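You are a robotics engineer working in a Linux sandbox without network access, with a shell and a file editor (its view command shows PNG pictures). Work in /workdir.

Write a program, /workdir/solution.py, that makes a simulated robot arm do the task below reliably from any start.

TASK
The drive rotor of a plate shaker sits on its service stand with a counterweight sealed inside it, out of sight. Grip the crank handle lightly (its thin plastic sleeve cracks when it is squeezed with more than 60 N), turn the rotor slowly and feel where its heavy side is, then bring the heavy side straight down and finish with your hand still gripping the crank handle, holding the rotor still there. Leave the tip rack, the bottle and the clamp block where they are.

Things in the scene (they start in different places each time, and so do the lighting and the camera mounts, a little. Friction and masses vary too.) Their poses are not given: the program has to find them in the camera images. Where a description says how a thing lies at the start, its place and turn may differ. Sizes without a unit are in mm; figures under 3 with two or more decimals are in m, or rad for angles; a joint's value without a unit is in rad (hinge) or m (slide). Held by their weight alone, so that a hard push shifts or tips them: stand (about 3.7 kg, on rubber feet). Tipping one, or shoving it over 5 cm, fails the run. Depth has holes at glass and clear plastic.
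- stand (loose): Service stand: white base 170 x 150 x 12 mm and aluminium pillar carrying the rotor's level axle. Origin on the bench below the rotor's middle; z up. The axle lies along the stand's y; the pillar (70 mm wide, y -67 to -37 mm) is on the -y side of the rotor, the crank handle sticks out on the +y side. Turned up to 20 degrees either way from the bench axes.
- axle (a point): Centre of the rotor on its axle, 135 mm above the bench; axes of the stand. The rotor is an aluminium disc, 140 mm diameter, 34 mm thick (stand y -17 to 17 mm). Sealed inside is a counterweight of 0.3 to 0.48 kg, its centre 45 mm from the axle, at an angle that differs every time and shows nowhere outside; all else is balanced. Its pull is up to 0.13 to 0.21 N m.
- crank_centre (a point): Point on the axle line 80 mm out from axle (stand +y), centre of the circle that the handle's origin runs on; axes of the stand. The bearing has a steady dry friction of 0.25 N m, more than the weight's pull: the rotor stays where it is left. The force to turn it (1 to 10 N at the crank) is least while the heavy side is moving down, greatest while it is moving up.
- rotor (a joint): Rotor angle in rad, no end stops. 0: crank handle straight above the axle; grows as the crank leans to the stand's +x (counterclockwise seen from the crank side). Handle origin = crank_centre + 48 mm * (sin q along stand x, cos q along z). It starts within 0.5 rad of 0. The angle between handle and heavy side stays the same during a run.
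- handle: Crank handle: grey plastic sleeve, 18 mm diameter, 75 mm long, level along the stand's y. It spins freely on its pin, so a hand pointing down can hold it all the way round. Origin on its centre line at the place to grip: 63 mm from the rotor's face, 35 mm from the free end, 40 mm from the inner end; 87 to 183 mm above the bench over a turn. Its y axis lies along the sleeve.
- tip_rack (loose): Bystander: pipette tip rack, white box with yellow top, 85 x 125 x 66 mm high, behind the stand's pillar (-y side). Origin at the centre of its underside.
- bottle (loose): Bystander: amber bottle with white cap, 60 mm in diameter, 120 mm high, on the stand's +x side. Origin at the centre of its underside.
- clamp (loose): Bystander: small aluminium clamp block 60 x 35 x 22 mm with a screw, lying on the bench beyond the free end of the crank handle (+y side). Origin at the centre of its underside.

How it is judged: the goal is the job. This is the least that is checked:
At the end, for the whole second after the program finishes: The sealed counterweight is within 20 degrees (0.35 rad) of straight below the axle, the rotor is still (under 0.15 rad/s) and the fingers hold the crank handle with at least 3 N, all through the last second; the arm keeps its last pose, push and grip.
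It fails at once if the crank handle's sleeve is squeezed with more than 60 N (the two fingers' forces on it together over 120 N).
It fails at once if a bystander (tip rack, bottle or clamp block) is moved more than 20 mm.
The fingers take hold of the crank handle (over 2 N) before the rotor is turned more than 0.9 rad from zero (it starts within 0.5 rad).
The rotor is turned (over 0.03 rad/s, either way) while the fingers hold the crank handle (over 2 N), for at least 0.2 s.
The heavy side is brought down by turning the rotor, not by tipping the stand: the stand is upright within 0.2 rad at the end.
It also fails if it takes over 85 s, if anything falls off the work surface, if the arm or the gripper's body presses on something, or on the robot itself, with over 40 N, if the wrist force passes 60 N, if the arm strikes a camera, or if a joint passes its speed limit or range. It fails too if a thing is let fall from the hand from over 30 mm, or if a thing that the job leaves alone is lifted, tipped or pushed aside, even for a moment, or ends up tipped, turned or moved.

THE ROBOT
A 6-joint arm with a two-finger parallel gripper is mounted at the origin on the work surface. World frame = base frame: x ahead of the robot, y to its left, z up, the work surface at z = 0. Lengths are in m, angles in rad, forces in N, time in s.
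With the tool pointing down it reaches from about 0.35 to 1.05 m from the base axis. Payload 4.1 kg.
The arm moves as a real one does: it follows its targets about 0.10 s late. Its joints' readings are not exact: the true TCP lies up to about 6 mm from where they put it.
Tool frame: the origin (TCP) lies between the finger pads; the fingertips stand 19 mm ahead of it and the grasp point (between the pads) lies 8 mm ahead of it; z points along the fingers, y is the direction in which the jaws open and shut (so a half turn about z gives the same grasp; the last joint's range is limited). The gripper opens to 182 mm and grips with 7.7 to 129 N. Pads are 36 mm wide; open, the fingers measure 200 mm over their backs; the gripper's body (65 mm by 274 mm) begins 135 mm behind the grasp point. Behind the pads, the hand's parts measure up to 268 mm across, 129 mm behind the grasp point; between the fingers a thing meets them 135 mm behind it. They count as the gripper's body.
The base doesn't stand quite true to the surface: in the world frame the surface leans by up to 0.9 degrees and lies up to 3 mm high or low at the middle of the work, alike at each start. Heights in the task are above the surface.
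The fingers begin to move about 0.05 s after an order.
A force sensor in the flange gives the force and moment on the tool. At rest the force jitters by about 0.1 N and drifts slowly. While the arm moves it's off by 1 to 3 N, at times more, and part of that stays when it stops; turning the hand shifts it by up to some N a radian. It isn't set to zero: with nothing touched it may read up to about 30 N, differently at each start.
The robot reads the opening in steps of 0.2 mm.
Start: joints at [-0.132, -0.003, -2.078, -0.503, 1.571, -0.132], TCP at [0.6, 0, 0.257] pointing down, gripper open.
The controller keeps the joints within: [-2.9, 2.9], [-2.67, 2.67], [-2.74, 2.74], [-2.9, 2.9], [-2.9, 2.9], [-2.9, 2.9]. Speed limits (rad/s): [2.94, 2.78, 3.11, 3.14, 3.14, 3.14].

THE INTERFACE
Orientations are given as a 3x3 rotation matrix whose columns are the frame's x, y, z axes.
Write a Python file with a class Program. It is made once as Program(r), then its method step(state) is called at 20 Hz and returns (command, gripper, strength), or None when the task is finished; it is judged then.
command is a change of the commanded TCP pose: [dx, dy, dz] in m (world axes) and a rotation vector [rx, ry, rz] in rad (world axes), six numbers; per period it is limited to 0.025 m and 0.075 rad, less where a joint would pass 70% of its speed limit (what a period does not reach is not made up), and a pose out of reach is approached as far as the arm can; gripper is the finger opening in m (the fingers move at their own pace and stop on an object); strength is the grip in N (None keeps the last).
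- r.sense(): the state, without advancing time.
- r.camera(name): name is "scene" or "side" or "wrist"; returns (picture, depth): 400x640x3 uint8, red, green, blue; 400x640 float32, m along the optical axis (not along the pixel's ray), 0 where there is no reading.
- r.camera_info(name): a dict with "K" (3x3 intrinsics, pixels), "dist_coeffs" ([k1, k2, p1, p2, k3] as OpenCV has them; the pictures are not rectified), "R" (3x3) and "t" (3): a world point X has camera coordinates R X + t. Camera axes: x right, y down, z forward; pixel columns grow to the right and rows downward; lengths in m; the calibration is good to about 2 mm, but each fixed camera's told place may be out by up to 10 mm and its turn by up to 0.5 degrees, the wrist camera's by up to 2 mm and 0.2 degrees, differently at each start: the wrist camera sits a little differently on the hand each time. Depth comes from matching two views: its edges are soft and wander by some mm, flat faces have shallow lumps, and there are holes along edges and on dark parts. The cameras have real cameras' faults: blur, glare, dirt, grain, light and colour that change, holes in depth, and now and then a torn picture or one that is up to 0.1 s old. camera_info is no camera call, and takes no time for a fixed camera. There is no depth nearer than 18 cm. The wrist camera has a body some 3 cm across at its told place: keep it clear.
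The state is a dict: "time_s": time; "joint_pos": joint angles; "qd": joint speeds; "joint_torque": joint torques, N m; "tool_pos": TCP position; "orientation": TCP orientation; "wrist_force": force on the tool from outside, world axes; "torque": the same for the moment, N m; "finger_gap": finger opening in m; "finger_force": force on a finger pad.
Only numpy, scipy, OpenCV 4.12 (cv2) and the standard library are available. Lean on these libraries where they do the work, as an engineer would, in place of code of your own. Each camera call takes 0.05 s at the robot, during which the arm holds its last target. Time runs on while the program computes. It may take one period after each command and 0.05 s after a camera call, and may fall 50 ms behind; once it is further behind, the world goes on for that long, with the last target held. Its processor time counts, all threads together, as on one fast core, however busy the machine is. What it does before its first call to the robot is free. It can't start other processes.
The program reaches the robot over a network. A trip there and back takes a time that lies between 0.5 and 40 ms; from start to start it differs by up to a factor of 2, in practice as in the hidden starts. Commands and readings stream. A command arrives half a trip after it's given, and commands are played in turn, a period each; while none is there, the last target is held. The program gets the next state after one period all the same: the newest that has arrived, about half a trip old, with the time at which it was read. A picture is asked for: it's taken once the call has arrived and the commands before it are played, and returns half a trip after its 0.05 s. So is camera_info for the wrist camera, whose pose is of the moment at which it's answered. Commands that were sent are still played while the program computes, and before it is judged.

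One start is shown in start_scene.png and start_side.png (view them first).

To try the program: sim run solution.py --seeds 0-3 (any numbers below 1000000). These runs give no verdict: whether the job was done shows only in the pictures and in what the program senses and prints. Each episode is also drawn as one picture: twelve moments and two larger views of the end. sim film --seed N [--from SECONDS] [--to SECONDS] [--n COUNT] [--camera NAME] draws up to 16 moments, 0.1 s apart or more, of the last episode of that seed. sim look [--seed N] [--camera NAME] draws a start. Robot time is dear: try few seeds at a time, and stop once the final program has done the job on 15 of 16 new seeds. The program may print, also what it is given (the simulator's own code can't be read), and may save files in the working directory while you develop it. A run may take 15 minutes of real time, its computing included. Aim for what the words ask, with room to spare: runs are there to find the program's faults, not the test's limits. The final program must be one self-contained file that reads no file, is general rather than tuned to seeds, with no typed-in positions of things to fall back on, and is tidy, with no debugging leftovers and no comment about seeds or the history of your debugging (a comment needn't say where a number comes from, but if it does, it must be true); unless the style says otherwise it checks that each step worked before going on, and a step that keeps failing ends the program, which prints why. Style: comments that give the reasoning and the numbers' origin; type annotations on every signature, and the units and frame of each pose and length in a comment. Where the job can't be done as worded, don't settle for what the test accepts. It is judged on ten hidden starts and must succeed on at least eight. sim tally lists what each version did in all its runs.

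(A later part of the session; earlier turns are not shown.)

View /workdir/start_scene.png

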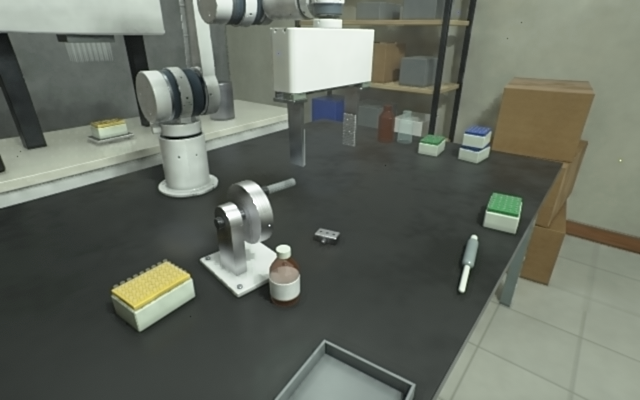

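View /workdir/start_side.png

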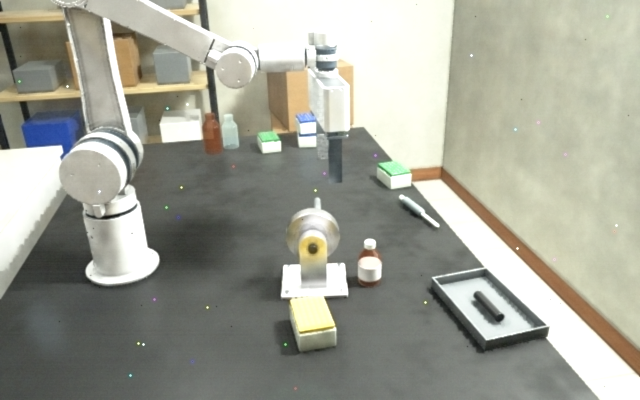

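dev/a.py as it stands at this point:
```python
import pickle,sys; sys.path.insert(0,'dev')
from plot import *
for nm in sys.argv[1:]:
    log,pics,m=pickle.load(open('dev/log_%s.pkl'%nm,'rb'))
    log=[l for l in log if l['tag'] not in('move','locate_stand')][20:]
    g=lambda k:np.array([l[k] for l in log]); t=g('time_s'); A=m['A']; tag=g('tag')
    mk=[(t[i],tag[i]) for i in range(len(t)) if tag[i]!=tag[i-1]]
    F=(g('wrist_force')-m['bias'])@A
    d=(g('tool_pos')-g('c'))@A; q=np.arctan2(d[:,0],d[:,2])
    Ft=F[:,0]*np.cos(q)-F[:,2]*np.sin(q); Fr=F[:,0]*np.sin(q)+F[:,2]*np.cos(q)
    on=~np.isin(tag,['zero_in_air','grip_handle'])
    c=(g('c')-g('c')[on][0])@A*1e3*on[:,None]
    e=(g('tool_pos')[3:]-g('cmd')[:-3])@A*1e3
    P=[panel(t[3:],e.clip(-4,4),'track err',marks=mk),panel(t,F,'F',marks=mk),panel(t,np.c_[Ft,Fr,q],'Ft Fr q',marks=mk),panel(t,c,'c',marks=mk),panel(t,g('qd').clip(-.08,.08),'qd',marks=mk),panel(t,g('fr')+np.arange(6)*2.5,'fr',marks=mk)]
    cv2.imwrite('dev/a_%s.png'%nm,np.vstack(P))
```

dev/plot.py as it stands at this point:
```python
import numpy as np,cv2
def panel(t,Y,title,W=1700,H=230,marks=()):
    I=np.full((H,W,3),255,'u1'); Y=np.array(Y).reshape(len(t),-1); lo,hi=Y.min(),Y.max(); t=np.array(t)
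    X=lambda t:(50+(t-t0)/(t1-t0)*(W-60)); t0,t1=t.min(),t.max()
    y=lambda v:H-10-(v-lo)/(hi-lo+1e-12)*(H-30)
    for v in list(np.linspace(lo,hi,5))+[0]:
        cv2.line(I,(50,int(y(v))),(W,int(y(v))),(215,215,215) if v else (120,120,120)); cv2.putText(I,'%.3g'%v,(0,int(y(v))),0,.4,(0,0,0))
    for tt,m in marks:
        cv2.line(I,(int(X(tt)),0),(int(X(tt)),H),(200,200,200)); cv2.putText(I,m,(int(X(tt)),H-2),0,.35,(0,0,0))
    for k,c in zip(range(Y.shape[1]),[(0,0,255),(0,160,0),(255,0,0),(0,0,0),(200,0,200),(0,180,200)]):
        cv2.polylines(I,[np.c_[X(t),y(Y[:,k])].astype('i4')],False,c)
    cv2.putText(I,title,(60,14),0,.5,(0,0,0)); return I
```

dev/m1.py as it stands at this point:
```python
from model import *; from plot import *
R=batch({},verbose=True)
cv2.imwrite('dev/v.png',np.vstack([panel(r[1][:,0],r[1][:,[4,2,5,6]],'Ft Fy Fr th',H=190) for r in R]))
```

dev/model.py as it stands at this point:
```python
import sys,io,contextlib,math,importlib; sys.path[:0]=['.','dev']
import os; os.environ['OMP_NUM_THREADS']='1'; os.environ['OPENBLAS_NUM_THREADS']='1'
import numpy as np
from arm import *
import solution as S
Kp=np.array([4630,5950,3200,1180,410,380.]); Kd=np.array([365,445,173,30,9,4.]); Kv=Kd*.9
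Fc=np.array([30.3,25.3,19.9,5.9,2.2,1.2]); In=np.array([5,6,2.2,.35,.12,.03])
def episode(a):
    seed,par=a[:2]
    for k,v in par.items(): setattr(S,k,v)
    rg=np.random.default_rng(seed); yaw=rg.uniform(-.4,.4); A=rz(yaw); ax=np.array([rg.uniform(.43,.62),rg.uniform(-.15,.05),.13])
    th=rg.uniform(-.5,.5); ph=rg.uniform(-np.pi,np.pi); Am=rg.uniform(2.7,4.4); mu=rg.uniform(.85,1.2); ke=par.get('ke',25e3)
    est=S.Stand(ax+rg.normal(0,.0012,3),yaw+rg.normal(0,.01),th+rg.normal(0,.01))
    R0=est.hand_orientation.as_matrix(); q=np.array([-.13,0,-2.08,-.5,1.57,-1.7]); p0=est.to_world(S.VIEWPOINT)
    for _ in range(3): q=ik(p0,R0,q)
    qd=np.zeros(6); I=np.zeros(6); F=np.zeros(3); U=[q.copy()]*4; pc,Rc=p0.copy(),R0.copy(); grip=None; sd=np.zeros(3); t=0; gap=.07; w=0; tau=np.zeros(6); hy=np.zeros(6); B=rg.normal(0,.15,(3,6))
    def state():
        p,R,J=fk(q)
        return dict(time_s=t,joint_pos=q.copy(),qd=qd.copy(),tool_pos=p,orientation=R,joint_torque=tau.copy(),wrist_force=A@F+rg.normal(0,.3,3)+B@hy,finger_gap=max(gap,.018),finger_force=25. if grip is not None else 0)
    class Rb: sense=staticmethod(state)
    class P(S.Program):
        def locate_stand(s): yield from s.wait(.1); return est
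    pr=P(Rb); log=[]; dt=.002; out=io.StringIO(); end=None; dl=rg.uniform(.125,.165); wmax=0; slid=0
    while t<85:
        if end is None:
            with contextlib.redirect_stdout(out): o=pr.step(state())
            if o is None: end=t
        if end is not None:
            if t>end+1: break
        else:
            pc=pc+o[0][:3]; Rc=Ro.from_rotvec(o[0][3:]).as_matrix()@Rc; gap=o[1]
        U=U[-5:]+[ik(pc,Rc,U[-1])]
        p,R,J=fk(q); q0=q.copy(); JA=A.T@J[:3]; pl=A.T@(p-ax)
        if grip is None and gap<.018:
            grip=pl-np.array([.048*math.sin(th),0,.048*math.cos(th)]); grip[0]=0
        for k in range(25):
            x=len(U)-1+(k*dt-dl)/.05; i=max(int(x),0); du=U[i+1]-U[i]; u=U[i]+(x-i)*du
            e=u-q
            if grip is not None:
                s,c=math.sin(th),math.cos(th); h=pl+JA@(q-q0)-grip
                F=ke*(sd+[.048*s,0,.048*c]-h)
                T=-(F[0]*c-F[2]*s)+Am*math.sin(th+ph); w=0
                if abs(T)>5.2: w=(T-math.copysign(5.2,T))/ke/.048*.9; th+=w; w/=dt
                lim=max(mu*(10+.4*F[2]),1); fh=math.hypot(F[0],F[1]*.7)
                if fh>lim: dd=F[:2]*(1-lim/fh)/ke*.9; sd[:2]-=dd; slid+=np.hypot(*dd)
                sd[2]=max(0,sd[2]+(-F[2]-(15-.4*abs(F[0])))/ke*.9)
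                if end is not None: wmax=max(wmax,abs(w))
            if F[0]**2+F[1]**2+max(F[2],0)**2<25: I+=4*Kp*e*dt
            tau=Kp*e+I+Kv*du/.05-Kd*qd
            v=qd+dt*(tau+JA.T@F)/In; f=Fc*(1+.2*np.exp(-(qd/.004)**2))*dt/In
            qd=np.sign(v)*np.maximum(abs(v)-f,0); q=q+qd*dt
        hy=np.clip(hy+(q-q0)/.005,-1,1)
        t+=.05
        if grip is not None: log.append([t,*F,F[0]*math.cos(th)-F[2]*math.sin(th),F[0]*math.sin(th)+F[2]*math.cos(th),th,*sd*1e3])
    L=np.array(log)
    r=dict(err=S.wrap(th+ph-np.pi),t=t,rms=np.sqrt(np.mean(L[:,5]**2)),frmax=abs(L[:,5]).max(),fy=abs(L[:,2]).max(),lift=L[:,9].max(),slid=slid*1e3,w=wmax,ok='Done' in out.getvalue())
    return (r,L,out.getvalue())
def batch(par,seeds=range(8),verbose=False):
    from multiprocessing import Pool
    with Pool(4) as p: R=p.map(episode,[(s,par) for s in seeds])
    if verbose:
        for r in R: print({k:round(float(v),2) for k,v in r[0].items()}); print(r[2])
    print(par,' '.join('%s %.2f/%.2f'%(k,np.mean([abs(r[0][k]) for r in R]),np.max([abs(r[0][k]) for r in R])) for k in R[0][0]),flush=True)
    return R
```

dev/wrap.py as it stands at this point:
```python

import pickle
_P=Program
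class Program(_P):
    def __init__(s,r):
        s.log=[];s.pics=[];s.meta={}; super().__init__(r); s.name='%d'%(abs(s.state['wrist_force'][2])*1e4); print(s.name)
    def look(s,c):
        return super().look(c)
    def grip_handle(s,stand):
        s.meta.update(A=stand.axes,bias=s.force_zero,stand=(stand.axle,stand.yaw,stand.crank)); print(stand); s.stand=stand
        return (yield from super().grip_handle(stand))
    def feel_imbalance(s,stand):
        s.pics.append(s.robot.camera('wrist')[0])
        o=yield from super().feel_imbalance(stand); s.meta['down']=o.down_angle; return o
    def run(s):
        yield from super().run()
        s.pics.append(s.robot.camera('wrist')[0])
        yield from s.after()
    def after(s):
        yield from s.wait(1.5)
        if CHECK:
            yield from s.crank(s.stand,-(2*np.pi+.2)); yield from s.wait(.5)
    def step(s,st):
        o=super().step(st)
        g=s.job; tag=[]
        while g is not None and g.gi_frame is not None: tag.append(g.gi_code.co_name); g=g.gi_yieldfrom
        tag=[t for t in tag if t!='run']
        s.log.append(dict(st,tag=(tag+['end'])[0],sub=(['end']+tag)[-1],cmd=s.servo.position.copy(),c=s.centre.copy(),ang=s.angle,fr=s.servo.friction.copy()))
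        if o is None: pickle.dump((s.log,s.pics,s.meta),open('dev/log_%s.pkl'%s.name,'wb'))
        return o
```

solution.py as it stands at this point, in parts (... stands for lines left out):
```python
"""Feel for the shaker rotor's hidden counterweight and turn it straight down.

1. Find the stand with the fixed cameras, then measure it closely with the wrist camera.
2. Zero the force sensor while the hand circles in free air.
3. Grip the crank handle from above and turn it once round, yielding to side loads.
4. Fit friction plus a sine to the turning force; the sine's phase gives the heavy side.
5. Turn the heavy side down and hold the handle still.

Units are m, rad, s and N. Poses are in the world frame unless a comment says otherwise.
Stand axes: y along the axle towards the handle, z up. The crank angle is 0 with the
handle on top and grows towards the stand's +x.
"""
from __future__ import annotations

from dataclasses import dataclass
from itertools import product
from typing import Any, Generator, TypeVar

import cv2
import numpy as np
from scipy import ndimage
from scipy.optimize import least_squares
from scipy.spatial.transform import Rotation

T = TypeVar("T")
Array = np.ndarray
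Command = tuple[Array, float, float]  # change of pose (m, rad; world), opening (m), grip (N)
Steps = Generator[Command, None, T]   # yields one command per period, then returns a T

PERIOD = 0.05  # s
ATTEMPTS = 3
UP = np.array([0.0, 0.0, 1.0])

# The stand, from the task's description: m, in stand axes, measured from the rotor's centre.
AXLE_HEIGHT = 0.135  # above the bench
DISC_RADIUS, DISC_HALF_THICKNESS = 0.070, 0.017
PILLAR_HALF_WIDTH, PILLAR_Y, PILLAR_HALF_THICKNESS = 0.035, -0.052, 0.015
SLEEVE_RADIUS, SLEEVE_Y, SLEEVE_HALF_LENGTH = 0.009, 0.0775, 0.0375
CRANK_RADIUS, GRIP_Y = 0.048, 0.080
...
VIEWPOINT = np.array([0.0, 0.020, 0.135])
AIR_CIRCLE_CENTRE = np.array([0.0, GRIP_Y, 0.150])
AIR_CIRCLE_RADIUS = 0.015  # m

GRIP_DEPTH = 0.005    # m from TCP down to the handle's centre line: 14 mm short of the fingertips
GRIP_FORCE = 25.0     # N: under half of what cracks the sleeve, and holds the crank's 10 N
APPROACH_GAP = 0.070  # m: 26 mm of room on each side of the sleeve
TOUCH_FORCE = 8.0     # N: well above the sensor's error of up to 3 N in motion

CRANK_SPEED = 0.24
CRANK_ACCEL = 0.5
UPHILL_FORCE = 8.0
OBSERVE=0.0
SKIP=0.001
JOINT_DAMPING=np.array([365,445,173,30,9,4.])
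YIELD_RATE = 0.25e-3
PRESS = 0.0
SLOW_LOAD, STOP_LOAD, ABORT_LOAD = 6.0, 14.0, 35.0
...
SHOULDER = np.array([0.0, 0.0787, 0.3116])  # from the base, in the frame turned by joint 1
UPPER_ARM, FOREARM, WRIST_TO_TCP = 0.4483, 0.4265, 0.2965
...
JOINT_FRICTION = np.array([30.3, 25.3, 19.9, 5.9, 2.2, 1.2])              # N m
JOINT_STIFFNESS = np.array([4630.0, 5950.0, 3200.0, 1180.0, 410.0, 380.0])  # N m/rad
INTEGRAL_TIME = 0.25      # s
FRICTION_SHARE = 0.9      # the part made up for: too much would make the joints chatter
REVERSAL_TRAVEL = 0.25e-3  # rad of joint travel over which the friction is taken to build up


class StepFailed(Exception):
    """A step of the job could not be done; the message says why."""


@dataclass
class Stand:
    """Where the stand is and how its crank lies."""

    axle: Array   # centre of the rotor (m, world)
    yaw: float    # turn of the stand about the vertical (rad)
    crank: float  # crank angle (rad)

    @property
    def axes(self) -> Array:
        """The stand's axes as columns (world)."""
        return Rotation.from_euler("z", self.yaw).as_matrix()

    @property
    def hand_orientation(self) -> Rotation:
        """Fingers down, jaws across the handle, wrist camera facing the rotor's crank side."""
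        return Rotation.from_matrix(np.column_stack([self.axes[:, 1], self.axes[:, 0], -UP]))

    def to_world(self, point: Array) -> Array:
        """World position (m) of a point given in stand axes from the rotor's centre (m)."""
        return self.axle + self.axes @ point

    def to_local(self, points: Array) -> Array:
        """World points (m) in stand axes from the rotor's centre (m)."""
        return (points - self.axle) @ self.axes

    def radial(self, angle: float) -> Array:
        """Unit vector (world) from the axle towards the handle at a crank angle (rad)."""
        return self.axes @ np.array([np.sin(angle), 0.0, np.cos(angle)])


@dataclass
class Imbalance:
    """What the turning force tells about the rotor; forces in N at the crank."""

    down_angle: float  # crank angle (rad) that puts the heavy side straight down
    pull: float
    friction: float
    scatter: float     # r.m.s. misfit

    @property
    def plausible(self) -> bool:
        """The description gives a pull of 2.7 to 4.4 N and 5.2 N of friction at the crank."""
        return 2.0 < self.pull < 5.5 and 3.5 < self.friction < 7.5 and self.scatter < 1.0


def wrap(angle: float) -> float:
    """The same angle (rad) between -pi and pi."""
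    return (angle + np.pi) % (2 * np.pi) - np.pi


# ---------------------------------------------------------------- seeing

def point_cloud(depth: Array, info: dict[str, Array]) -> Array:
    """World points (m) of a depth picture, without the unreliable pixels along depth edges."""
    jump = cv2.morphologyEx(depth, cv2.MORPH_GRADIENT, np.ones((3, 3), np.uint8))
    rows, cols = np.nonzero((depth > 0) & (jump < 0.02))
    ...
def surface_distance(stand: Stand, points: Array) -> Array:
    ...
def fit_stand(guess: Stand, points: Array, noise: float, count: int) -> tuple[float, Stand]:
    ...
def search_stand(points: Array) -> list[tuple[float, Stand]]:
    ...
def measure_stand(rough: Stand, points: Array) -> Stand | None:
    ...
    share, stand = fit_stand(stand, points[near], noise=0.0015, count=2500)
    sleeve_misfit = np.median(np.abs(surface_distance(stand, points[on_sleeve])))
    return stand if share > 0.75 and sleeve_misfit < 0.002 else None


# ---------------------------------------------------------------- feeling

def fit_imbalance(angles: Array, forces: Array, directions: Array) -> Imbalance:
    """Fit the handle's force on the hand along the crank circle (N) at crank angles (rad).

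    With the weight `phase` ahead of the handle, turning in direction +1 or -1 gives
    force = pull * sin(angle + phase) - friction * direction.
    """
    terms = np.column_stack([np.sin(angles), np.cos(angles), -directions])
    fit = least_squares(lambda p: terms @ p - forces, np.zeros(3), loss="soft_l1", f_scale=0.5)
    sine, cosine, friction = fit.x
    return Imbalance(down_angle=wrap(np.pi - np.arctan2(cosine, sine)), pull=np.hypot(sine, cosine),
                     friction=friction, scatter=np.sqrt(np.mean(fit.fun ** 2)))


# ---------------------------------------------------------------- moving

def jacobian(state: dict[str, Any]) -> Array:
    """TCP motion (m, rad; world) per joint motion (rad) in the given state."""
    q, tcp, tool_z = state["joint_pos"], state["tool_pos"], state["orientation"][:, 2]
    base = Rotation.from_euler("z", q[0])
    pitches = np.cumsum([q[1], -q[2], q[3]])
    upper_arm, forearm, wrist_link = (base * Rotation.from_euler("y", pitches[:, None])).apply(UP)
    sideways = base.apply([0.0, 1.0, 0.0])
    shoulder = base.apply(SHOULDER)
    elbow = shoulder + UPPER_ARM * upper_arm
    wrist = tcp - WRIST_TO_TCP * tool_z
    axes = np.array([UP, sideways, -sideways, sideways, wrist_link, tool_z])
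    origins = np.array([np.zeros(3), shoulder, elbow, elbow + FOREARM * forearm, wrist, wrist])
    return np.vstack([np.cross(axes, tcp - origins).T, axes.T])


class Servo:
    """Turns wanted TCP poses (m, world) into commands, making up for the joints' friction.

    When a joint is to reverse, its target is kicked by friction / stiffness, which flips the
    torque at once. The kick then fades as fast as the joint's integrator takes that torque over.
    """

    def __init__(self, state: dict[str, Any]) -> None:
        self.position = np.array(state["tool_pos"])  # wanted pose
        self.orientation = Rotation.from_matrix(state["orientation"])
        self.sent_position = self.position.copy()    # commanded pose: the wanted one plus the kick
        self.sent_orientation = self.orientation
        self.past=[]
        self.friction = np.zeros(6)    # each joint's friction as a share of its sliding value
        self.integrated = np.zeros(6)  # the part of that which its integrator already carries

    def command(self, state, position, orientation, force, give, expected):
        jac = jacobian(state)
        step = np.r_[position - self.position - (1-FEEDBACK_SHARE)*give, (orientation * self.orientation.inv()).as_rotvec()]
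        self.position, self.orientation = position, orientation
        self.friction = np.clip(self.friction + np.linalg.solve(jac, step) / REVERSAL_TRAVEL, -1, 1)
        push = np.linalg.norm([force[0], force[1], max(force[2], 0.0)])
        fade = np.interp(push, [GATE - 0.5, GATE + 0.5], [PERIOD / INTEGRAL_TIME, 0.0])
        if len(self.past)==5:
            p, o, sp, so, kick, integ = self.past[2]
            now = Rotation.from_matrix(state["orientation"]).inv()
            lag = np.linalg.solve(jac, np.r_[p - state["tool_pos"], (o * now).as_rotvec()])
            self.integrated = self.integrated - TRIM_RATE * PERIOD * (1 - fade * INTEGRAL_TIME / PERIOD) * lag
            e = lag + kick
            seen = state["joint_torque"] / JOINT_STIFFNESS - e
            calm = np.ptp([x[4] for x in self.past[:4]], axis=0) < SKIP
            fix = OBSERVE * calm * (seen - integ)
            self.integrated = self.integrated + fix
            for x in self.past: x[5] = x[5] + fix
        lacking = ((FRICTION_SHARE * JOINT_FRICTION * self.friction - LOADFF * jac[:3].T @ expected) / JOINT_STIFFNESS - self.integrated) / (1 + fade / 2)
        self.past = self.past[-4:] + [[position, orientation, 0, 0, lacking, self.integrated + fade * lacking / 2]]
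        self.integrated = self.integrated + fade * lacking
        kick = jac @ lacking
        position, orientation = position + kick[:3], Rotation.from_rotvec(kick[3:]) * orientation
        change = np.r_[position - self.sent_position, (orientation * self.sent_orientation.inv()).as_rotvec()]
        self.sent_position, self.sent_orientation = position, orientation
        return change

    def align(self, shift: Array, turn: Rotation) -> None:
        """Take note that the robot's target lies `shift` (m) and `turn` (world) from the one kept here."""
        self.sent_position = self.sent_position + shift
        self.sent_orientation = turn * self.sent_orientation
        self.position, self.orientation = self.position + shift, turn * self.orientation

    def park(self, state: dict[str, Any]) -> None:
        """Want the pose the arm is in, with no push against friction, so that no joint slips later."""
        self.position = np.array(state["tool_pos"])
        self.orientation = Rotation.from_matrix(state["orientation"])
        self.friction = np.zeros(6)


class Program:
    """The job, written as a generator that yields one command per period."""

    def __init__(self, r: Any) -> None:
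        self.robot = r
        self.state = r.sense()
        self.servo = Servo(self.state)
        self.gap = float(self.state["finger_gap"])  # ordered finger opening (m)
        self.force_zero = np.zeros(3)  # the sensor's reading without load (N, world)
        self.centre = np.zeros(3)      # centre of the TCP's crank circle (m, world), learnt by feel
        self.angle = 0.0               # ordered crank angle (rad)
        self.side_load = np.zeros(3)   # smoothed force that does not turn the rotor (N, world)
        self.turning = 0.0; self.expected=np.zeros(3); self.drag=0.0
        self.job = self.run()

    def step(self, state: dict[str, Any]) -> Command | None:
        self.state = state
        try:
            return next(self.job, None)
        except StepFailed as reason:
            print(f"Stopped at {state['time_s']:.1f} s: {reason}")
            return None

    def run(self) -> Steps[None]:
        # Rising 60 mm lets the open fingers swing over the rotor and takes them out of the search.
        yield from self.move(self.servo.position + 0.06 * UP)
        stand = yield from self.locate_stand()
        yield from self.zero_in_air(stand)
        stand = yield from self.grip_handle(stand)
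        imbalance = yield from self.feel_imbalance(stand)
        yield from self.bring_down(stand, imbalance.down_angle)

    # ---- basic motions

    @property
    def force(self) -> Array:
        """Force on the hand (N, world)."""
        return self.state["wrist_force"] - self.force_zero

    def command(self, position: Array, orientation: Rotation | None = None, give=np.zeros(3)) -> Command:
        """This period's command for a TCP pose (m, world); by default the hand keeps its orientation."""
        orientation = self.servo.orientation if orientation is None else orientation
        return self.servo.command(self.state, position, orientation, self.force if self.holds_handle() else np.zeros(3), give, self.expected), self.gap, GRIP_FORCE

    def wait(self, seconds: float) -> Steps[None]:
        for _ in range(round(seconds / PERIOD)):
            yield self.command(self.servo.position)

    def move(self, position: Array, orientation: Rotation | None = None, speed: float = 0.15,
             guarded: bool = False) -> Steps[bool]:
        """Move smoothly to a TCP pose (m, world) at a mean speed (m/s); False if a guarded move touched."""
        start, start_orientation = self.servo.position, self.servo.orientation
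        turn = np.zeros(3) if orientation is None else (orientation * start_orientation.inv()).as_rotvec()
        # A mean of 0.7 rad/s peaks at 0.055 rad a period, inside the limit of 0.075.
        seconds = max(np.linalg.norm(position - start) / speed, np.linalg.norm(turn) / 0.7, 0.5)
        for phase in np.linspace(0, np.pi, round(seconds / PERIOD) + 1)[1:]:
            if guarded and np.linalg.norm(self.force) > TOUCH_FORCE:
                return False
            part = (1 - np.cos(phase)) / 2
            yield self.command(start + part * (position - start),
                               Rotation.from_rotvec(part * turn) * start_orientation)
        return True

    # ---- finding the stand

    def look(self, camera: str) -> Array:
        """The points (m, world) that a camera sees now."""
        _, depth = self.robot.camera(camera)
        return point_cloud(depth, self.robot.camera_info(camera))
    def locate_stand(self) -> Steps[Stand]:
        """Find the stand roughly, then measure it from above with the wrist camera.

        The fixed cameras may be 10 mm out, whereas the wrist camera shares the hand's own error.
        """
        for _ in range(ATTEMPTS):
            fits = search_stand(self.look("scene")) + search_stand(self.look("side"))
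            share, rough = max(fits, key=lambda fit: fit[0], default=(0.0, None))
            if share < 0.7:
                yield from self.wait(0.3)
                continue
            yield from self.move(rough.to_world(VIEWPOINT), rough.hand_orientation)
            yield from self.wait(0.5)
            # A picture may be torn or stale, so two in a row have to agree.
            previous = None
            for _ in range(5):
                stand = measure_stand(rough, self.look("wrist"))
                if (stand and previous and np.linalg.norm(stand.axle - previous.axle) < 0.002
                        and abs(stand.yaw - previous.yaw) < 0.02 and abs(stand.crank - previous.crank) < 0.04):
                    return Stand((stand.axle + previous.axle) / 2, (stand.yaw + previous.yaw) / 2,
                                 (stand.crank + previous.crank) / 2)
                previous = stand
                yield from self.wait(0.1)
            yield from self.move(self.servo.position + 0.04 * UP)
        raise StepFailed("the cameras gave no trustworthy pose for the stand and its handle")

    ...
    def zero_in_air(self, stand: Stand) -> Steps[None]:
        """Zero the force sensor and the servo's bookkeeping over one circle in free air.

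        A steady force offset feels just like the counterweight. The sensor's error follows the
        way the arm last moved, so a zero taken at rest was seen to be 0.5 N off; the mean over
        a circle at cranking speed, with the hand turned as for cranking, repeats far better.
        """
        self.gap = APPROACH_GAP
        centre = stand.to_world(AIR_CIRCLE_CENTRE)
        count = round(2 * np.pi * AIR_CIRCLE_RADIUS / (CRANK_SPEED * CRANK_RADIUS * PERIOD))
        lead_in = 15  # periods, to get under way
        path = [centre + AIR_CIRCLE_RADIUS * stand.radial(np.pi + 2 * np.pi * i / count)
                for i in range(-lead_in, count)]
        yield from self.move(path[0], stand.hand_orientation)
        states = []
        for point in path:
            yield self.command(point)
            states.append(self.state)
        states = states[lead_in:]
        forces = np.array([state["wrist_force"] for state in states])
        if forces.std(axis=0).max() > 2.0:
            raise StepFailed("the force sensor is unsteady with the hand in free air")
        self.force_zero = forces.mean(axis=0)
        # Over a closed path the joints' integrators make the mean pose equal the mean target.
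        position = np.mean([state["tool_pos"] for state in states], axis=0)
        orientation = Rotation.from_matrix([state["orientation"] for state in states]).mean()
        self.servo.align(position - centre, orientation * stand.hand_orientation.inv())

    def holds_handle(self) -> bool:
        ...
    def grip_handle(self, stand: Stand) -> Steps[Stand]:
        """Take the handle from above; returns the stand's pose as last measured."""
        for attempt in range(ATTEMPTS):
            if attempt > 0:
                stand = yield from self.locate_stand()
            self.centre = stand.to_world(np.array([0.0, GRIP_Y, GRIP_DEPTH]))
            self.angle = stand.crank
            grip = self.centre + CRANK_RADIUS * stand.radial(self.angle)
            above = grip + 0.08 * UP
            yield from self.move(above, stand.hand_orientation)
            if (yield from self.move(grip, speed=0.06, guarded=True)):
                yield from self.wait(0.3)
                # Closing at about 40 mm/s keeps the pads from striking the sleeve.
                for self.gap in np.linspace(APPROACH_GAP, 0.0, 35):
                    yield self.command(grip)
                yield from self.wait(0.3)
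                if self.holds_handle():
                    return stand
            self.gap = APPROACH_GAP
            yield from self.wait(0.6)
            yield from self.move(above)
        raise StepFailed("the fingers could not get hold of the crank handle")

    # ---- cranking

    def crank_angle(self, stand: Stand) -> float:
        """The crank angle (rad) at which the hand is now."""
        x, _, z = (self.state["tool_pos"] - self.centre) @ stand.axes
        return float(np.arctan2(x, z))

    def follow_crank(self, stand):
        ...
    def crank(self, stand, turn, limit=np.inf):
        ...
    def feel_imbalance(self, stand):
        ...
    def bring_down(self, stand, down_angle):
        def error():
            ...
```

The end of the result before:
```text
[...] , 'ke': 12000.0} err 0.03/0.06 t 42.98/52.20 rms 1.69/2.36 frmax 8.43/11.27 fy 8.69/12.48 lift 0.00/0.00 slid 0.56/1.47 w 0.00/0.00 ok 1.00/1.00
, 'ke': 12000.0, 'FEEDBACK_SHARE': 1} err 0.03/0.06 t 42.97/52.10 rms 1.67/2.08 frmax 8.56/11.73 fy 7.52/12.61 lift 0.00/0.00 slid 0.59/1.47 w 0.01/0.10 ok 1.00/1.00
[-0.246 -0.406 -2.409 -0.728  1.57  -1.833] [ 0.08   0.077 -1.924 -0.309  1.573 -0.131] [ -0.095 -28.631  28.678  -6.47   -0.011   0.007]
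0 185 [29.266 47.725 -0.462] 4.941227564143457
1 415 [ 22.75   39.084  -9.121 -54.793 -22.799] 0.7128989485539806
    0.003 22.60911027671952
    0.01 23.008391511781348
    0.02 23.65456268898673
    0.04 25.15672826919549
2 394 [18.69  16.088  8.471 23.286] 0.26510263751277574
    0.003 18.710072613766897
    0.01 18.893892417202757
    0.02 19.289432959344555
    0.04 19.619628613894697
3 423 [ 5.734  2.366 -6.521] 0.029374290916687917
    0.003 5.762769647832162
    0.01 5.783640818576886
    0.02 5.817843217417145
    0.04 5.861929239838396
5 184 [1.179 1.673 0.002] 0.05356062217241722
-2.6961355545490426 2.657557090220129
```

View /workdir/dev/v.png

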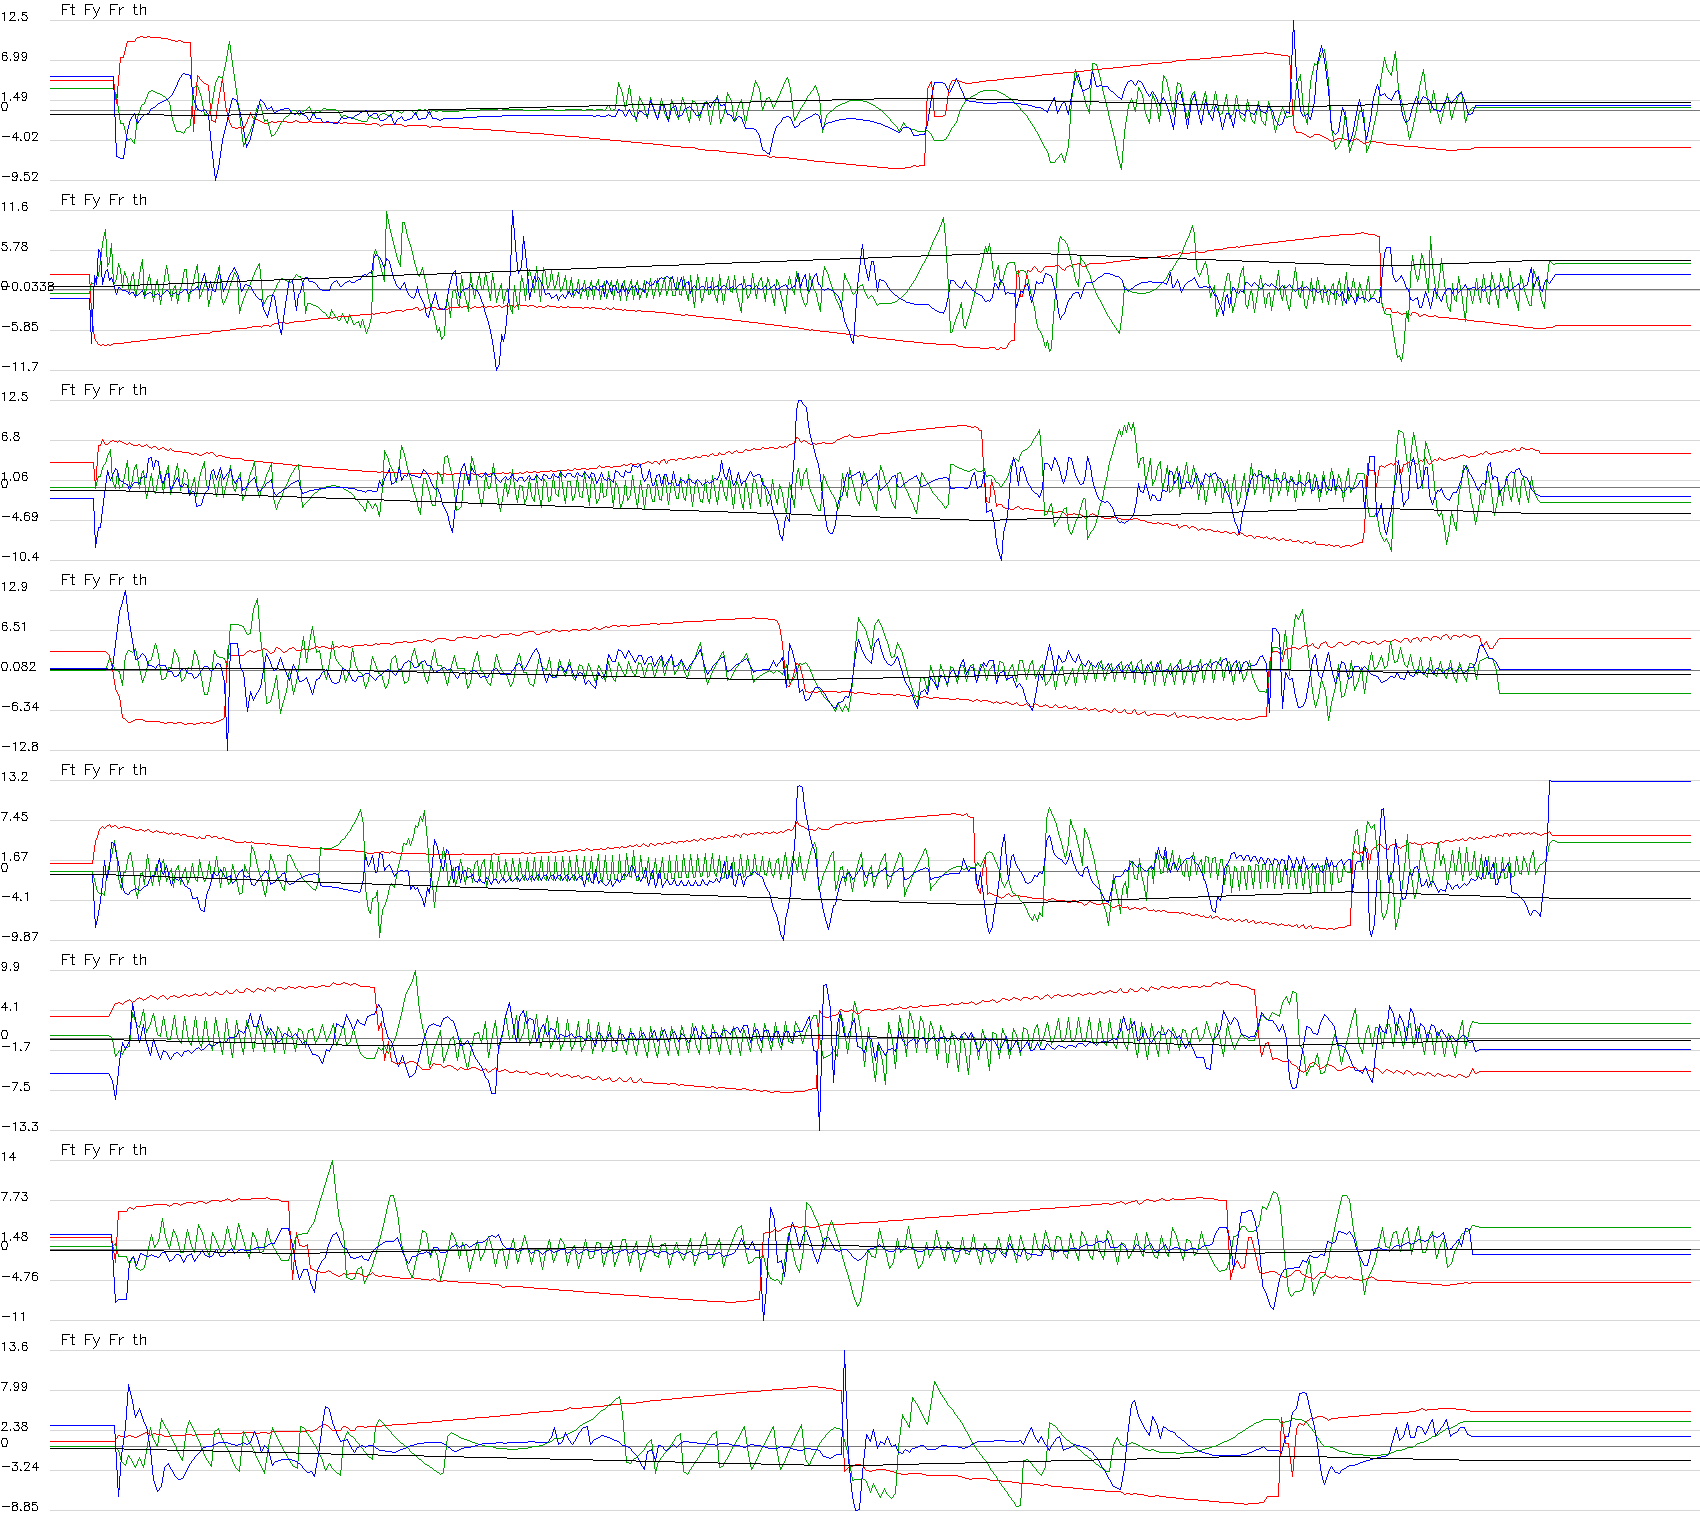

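```bash
cd /workdir; python3 - <<'E'
s=open('/workdir/solution.py').read()
def rep(a,b):
    global s
    assert s.count(a)==1,a
    s=s.replace(a,b)
def between(a,b,new):
    global s
    i=s.index(a); j=s.index(b,i) if b else len(s)
    s=s[:i]+new+s[j:]
between("3. Grip the crank","\nUnits are",'''3. Grip the crank handle from above and turn slowly, yielding to side loads. Turn back whenever
   the going gets clearly uphill: hauling the weight over the top takes up to 10 N, about what
   was seen to slide the stand. This rocks the heavy side through the bottom both ways.
4. Fit friction plus a sine to the turning force; the sine's phase gives the heavy side.
5. Turn the heavy side down and hold the handle still.
''')
rep("from dataclasses import","from collections import deque\nfrom dataclasses import")
rep("Array = np.ndarray\n","Array = np.ndarray\nState = dict[str, Any]\n")
between("CRANK_SPEED = 0.24","class StepFailed",'''CRANK_SPEED = 0.25    # rad/s
CRANK_ACCEL = 0.5     # rad/s^2
CRANK_FRICTION = 5.2  # N at the handle: the bearing's 0.25 N m over the crank's radius
UPHILL_FORCE = 7.7    # N: friction plus most of the lightest weight's pull of 2.7 N
TAKE_UP = 0.12        # rad after a start or reversal before the rotor is sure to be sliding
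OVERSHOOT = 0.6       # rad by which a sweep passes the bottom, once that is roughly known
YIELD_RATE = 0.2e-3   # m/s per N of side load: low, because the arm is stiff and answers late
SLOW_LOAD, CRAWL_LOAD, ABORT_LOAD = 6.0, 14.0, 40.0  # N: slow down, crawl, give up

# The arm, fitted to recordings of its own joint angles, TCP poses and joint torques.
SHOULDER = np.array([0.0, 0.0787, 0.3116])  # m from the base, in the frame turned by joint 1
UPPER_ARM, FOREARM, WRIST_TO_TCP = 0.4483, 0.4265, 0.2965  # m
JOINT_FRICTION = np.array([30.0, 23.5, 19.2, 5.8, 2.2, 1.2])                # N m
JOINT_STIFFNESS = np.array([4630.0, 5950.0, 3200.0, 1180.0, 410.0, 380.0])  # N m/rad
INTEGRAL_TIME = 0.25  # s, of each joint's PI servo
FREEZE_FORCE = 5.0    # N: a greater sideways or upward push on the tool halts the integrators
COMMAND_DELAY = 3     # periods from giving a command to reading its effect
REVERSAL_TRAVEL = 0.3e-3  # rad of joint travel over which friction is taken to build up


''')
between("def fit_imbalance","# ---------------------------------------------------------------- moving",'''def fit_imbalance(positions: Array, forces: Array, directions: Array) -> Imbalance:
    """Fit TCP positions (m, from the rotor's centre) and forces on the hand (N), both in stand axes.

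    With the weight `phase` ahead of the handle, turning in direction +1 or -1 gives a force
    along the crank circle of pull * sin(angle + phase) - friction * direction.
    """
    # The crank has led the hand along its true circle, which gives the angles.
    x, _, z = positions.T
    centre_x, centre_z = least_squares(lambda c: np.hypot(x - c[0], z - c[1]) - CRANK_RADIUS, [0.0, GRIP_DEPTH]).x
    angles = np.unwrap(np.arctan2(x - centre_x, z - centre_z))
    turning = forces[:, 0] * np.cos(angles) - forces[:, 2] * np.sin(angles)
    terms = np.column_stack([np.sin(angles), np.cos(angles), -directions])
    fit = least_squares(lambda p: terms @ p - turning, np.zeros(3), loss="soft_l1", f_scale=0.5)
    sine, cosine, friction = fit.x
    down_angle = wrap(np.pi - np.arctan2(cosine, sine))
    pull, scatter = np.hypot(sine, cosine), np.sqrt(np.mean(fit.fun ** 2))
    # The description gives a pull of 2.7 to 4.4 N and 5.2 N of friction.
    plausible = np.ptp(angles) > 0.5 and 1.8 < pull < 6.0 and 3.5 < friction < 7.5 and scatter < 1.2
    # Friction cancels between the two ways through the bottom, or else over a whole turn.
    passes = [np.any((directions == way) & (np.abs(wrap(angles - down_angle - side)) < 0.05))
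              for way, side in product((1, -1), (-0.1, 0.1))]
    return Imbalance(np.array([centre_x, centre_z]), down_angle, pull, friction, scatter, plausible,
                     certain=plausible and (all(passes) or np.ptp(angles) > 1.9 * np.pi))


''')
between("    down_angle: float  # crank angle (rad) that","def wrap",'''    centre: Array      # x and z of the TCP's circle (m, stand axes, from the rotor's centre)
    down_angle: float  # angle on that circle (rad) that puts the heavy side straight down
    pull: float
    friction: float
    scatter: float     # r.m.s. misfit
    plausible: bool    # good enough to steer the next sweep by
    certain: bool      # good enough to finish on

    def turn_to_go(self, position: Array) -> float:
        """The shortest turn (rad) to heavy side down from a TCP position (m, in the axes of `centre`)."""
        return wrap(self.down_angle - np.arctan2(*(position[[0, 2]] - self.centre)))


''')
rep("def wrap(angle: float) -> float:","def wrap(angle: float | Array) -> float | Array:")
rep("def jacobian(state: dict[str, Any])",'''@dataclass
class Pose:
    """A pose of the TCP (m, world)."""

    position: Array
    orientation: Rotation

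    @staticmethod
    def of(state: State) -> Pose:
        return Pose(np.array(state["tool_pos"]), Rotation.from_matrix(state["orientation"]))

    def moved(self, change: Array) -> Pose:
        """This pose after a shift and a rotation vector (m, rad; world)."""
        return Pose(self.position + change[:3], Rotation.from_rotvec(change[3:]) * self.orientation)

    def change_to(self, other: Pose) -> Array:
        """The shift and rotation vector (m, rad; world) that lead to the other pose."""
        return np.r_[other.position - self.position, (other.orientation * self.orientation.inv()).as_rotvec()]


def jacobian(state: State)''')
between("class Servo:","class Program:",'''def spare_torque(state: State) -> Array:
    """Joint torques (N m) beyond those fitted to the arm's own weight with the hand pointing down."""
    q = state["joint_pos"]
    elbow = 8.5 + 23.3 * np.sin(q[1] - q[2])
    return state["joint_torque"] - np.array([0.0, -elbow - 54.8 * np.sin(q[1]), elbow, -6.5, 0.0, 0.0])


def freezing_push(force: Array) -> float:
    """The part of a force on the hand (N, world) that counts towards FREEZE_FORCE."""
    return float(np.linalg.norm([force[0], force[1], max(force[2], 0.0)]))


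class FrictionCompensator:
    """Keeps the TCP on its path although the joints have much dry friction.

    A joint that reverses stalls until its servo has flipped the torque, which throws the TCP up
    to 6 mm off the crank circle: enough to drag the stand. So each joint's target leads by
    (torque needed - torque that the servo's integrator already gives) / stiffness.
    """

    def __init__(self, state: State, wanted: Pose) -> None:
        self.sliding = np.zeros(6)  # each joint's friction as a share of its sliding value
        self.lead = np.zeros(6)     # of each joint's target (rad)
        error = np.linalg.solve(jacobian(state), Pose.of(state).change_to(wanted))
        self.integral = spare_torque(state) / JOINT_STIFFNESS - error  # its torque over stiffness (rad)
        # Commands under way, oldest first, each with the integral's expected growth while it acts.
        self.pending = deque([(wanted, np.zeros(6))] * COMMAND_DELAY, maxlen=COMMAND_DELAY)

    def target(self, state: State, wanted: Pose, step: Array, force: Array, load: Array) -> Pose:
        """The pose to command for the wanted one, which lies `step` (m, rad; world) beyond the last.

        `force` is the measured force on the hand and `load` the one to work against (N, world).
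        """
        jac = jacobian(state)
        self.sliding = np.clip(self.sliding + np.linalg.solve(jac, step) / REVERSAL_TRAVEL, -1, 1)
        # The integral is what the torque readings hold beyond stiffness times error.
        commanded, growths = zip(*self.pending)
        error = np.linalg.solve(jac, Pose.of(state).change_to(commanded[0]))
        seen = spare_torque(state) / JOINT_STIFFNESS - error + np.sum(growths, axis=0) - growths[0] / 2
        self.integral += 0.3 * (seen - self.integral)  # gently, as the delay is only roughly known
        rate = np.interp(freezing_push(force) - FREEZE_FORCE, [-0.5, 0.5], [PERIOD / INTEGRAL_TIME, 0.0])
        needed = (JOINT_FRICTION * self.sliding - jac[:3].T @ load) / JOINT_STIFFNESS
        self.lead = (needed - self.integral) / (1 + rate / 2)
        self.integral += rate * self.lead
        target = wanted.moved(jac @ self.lead)
        self.pending.append((target, rate * self.lead))
        return target


''')
between("        self.servo = Servo(self.state)","        self.job = self.run()",'''        self.wanted = Pose.of(self.state)  # where the TCP should be
        self.commanded = self.wanted       # the robot's target: differs while friction is made up for
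        self.compensator: FrictionCompensator | None = None  # in use once the handle is held
        self.gap = float(self.state["finger_gap"])  # ordered finger opening (m)
        self.force_zero = np.zeros(3)  # the sensor's reading without load (N, world)
        self.centre = np.zeros(3)      # centre of the wanted crank circle (m, world), shifted by feel
        self.angle = 0.0               # wanted crank angle (rad)
        self.load = np.zeros(3)        # force on the hand that the arm should work against (N, world)
        self.side_load = np.zeros(3)   # smoothed force that does not turn the rotor (N, world)
''')
rep("def step(self, state: dict[str, Any])","def step(self, state: State)")
rep("yield from self.bring_down(stand, imbalance.down_angle)","yield from self.bring_down(stand, imbalance)")
between("    def command(self, position","    # ---- finding the stand",'''    def command(self, position: Array, orientation: Rotation | None = None) -> Command:
        """This period's command for a TCP pose (m, world); by default the hand keeps its orientation."""
        target = wanted = Pose(position, self.wanted.orientation if orientation is None else orientation)
        if self.compensator:
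            target = self.compensator.target(self.state, wanted, self.wanted.change_to(wanted), self.force, self.load)
        change = self.commanded.change_to(target)
        self.wanted, self.commanded = wanted, target
        return change, self.gap, GRIP_FORCE

    def wait(self, seconds: float) -> Steps[None]:
        for _ in range(round(seconds / PERIOD)):
            yield self.command(self.wanted.position)

    def move(self, position: Array, orientation: Rotation | None = None, speed: float = 0.15,
             guarded: bool = False) -> Steps[bool]:
        """Move smoothly to a TCP pose (m, world) at a mean speed (m/s); False if a guarded move touched."""
        start = self.wanted
        change = start.change_to(Pose(position, start.orientation if orientation is None else orientation))
        # A mean of 0.7 rad/s peaks at 0.055 rad a period, inside the limit of 0.075.
        seconds = max(np.linalg.norm(change[:3]) / speed, np.linalg.norm(change[3:]) / 0.7, 0.5)
        for phase in np.linspace(0, np.pi, round(seconds / PERIOD) + 1)[1:]:
            if guarded and np.linalg.norm(self.force) > TOUCH_FORCE:
                return False
            pose = start.moved(change * (1 - np.cos(phase)) / 2)
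            yield self.command(pose.position, pose.orientation)
        return True

''')
s=s.replace("self.servo.position + 0.0","self.wanted.position + 0.0")
rep("Zero the force sensor and the servo's bookkeeping over one circle in free air.","Zero the force sensor, and learn the robot's exact target, over one circle in free air.")
rep("        self.servo.align(position - centre, orientation * stand.hand_orientation.inv())","        self.wanted = self.commanded = Pose(self.wanted.position + position - centre, orientation)")
rep("                if self.holds_handle():\n","                if self.holds_handle():\n                    self.compensator = FrictionCompensator(self.state, self.wanted)\n")
between("    def crank_angle(self",None,'''    def check_hold(self) -> None:
        if not self.holds_handle():
            raise StepFailed("the crank handle slipped out of the fingers")
        if np.linalg.norm(self.force) > ABORT_LOAD:
            raise StepFailed("the crank resists far more than it should")

    def yield_to(self, stand: Stand, force: Array) -> Command:
        """This period's command for the wanted crank angle, on a circle that gives way to a force (N, world)."""
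        self.check_hold()
        self.side_load += 0.5 * (force - self.side_load)
        self.centre = self.centre + YIELD_RATE * PERIOD * self.side_load
        return self.command(self.centre + CRANK_RADIUS * stand.radial(self.angle))

    def crank(self, stand: Stand, turn: float, limit: float = np.inf) -> Steps[list[State]]:
        """Turn the crank by `turn` (rad), or until that takes over `limit` (N).

        Returns the states met while the rotor was sliding.
        """
        direction, distance = np.sign(turn), abs(turn)
        travelled = speed = effort = 0.0  # rad, rad/s and smoothed turning force (N)
        deadline = self.state["time_s"] + 1.5 * distance / CRANK_SPEED + 4.0
        states = []
        while (left := distance - travelled) > 1e-4:
            if self.state["time_s"] > deadline:
                raise StepFailed("the crank keeps binding")
            ease = np.interp(np.linalg.norm(self.side_load), [SLOW_LOAD, CRAWL_LOAD], [1.0, 0.3])
            speed = min(speed + CRANK_ACCEL * PERIOD, ease * CRANK_SPEED, np.sqrt(2 * CRANK_ACCEL * left))
            advance = min(speed * PERIOD, left)
            travelled += advance
            self.angle += direction * advance
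            x, _, z = (self.state["tool_pos"] - self.centre) @ stand.axes
            ahead = direction * stand.radial(np.arctan2(x, z) + np.pi / 2)
            resistance = -self.force @ ahead
            effort += 0.15 * (resistance - effort)  # averages over about 0.3 s
            self.load += 0.3 * (-CRANK_FRICTION * ahead - self.load)
            if travelled > TAKE_UP:
                states.append(self.state)
                if effort > limit:
                    distance, limit = min(distance, travelled + speed ** 2 / (2 * CRANK_ACCEL)), np.inf
            yield self.yield_to(stand, self.force + resistance * ahead)
        return states

    def feel_imbalance(self, stand: Stand) -> Steps[Imbalance]:
        """Sweep the rotor to and fro until the heavy side's place is certain."""
        whole_turn = 2 * np.pi + TAKE_UP
        # Setting off with the handle going down presses the stand on to the bench.
        turn = np.copysign(whole_turn, stand.crank)
        states, directions = [], []
        for _ in range(5):
            sweep = yield from self.crank(stand, turn, UPHILL_FORCE)
            states += sweep
            directions += [np.sign(turn)] * len(sweep)
            positions = stand.to_local(np.array([state["tool_pos"] for state in states]))
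            forces = (np.array([state["wrist_force"] for state in states]) - self.force_zero) @ stand.axes
            imbalance = fit_imbalance(positions, forces, np.array(directions))
            if imbalance.certain:
                print(f"Felt a pull of {imbalance.pull:.2f} N and friction of {imbalance.friction:.2f} N "
                      f"(misfit {imbalance.scatter:.2f} N): heavy side down at {imbalance.down_angle:.2f} rad")
                return imbalance
            if imbalance.plausible:
                turn = imbalance.turn_to_go(positions[-1])
                turn += np.copysign(OVERSHOOT, turn)
            else:
                turn = np.copysign(whole_turn, -turn)
        raise StepFailed("the turning force does not show a clear heavy side")

    def come_to_rest(self, stand: Stand) -> Steps[bool]:
        """Take the load off the handle and stop; True if the arm will stay still once left alone."""
        self.side_load = self.force
        for _ in range(round(3.0 / PERIOD)):
            self.load *= 0.7
            yield self.yield_to(stand, self.force)
            if np.linalg.norm(self.side_load) < 2.5:  # N: half of FREEZE_FORCE
                break
        yield from self.wait(0.3)
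        # Want the pose the arm is in, with no joint pushing against its friction.
        self.wanted = Pose.of(self.state)
        self.centre = self.wanted.position - CRANK_RADIUS * stand.radial(self.angle)
        self.compensator.sliding[:] = 0.0
        self.load = self.force
        yield from self.wait(1.0)
        before = self.state["tool_pos"]
        yield from self.wait(0.6)
        self.check_hold()
        # An integrator that ran on with its target still leading would make its joint slip.
        faded = np.all(np.abs(self.compensator.lead) < 0.2 * JOINT_FRICTION / JOINT_STIFFNESS)
        frozen = freezing_push(self.force) > FREEZE_FORCE + 1.5
        return (faded or frozen) and np.linalg.norm(self.state["tool_pos"] - before) < 0.0002

    def bring_down(self, stand: Stand, imbalance: Imbalance) -> Steps[None]:
        """Turn the heavy side straight down and check that the hand rests there."""
        tolerance = 0.05  # rad
        error = imbalance.turn_to_go(stand.to_local(self.state["tool_pos"]))
        for _ in range(ATTEMPTS + 1):
            if abs(error) > tolerance:
                yield from self.crank(stand, error)
            at_rest = yield from self.come_to_rest(stand)
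            error = imbalance.turn_to_go(stand.to_local(self.state["tool_pos"]))
            if at_rest and abs(error) <= tolerance:
                print(f"Done: holding the crank still, {abs(error):.3f} rad from heavy side down")
                return
        raise StepFailed("the rotor would not rest with its heavy side down")
''')
open('/workdir/solution.py','w').write(s)
s=open('dev/model.py').read()
s=s.replace("joint_torque=tau.copy()","joint_torque=tau-S.spare_torque(dict(joint_pos=q,joint_torque=np.zeros(6)))+G").replace("qd=np.zeros(6); I=","G=rg.normal(0,.04,6)*Fc; qd=np.zeros(6); I=").replace("30.3,25.3,19.9,5.9","30,23.5,19.2,5.8")
open('dev/model.py','w').write(s)
s=open('dev/wrap.py').read()
s=s.replace("s.servo.position.copy()","s.wanted.position.copy()").replace("fr=s.servo.friction.copy()","fr=s.compensator.sliding.copy() if s.compensator else np.zeros(6),lead=s.compensator.lead.copy() if s.compensator else np.zeros(6)")
s=s.replace("""        yield from s.wait(1.5)
        if CHECK:
            yield from s.crank(s.stand,-(2*np.pi+.2)); yield from s.wait(.5)""","""        for i in range(30): yield np.zeros(6),s.gap,GRIP_FORCE""")
open('dev/wrap.py','w').write(s)
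E
cat > dev/m1.py <<'E'
from model import *; from plot import *
R=batch({},range(48))
for r in R:
    if not r[0]['ok'] or r[0]['w']>.05 or abs(r[0]['err'])>.12: print(r[0],r[2])
batch(dict(ke=50e3),range(16));batch(dict(ke=12e3),range(16))
E
python3 dev/m1.py
```

```text
{} err 0.04/0.14 t 39.30/52.20 rms 2.67/4.11 frmax 11.08/14.88 fy 10.18/17.31 lift 0.06/0.50 slid 1.28/4.06 w 0.00/0.00 ok 1.00/1.00
{'err': np.float64(0.1420696928191436), 't': 36.70000000000005, 'rms': np.float64(2.2359908980464716), 'frmax': np.float64(10.113277602772676), 'fy': np.float64(9.482176132016082), 'lift': np.float64(0.0), 'slid': np.float64(2.0318168836052974), 'w': 0, 'ok': True} Felt a pull of 3.44 N and friction of 6.05 N (misfit 0.32 N): heavy side down at -1.77 rad
Done: holding the crank still, 0.019 rad from heavy side down

{'err': np.float64(0.12600399918477656), 't': 38.84999999999993, 'rms': np.float64(2.6432359208476286), 'frmax': np.float64(11.492030231194045), 'fy': np.float64(8.832507886734195), 'lift': np.float64(0.0), 'slid': np.float64(3.3390776700113864), 'w': 0, 'ok': True} Felt a pull of 3.10 N and friction of 5.53 N (misfit 0.45 N): heavy side down at -1.26 rad
Done: holding the crank still, 0.031 rad from heavy side down

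{'ke': 50000.0} err 0.04/0.14 t 36.48/42.90 rms 4.24/10.13 frmax 13.46/24.12 fy 10.81/13.55 lift 0.19/0.85 slid 2.29/5.04 w 0.00/0.00 ok 1.00/1.00
{'ke': 12000.0} err 0.04/0.14 t 40.23/49.15 rms 2.01/3.20 frmax 7.89/10.72 fy 8.81/10.04 lift 0.00/0.00 slid 0.48/1.34 w 0.00/0.00 ok 1.00/1.00
```

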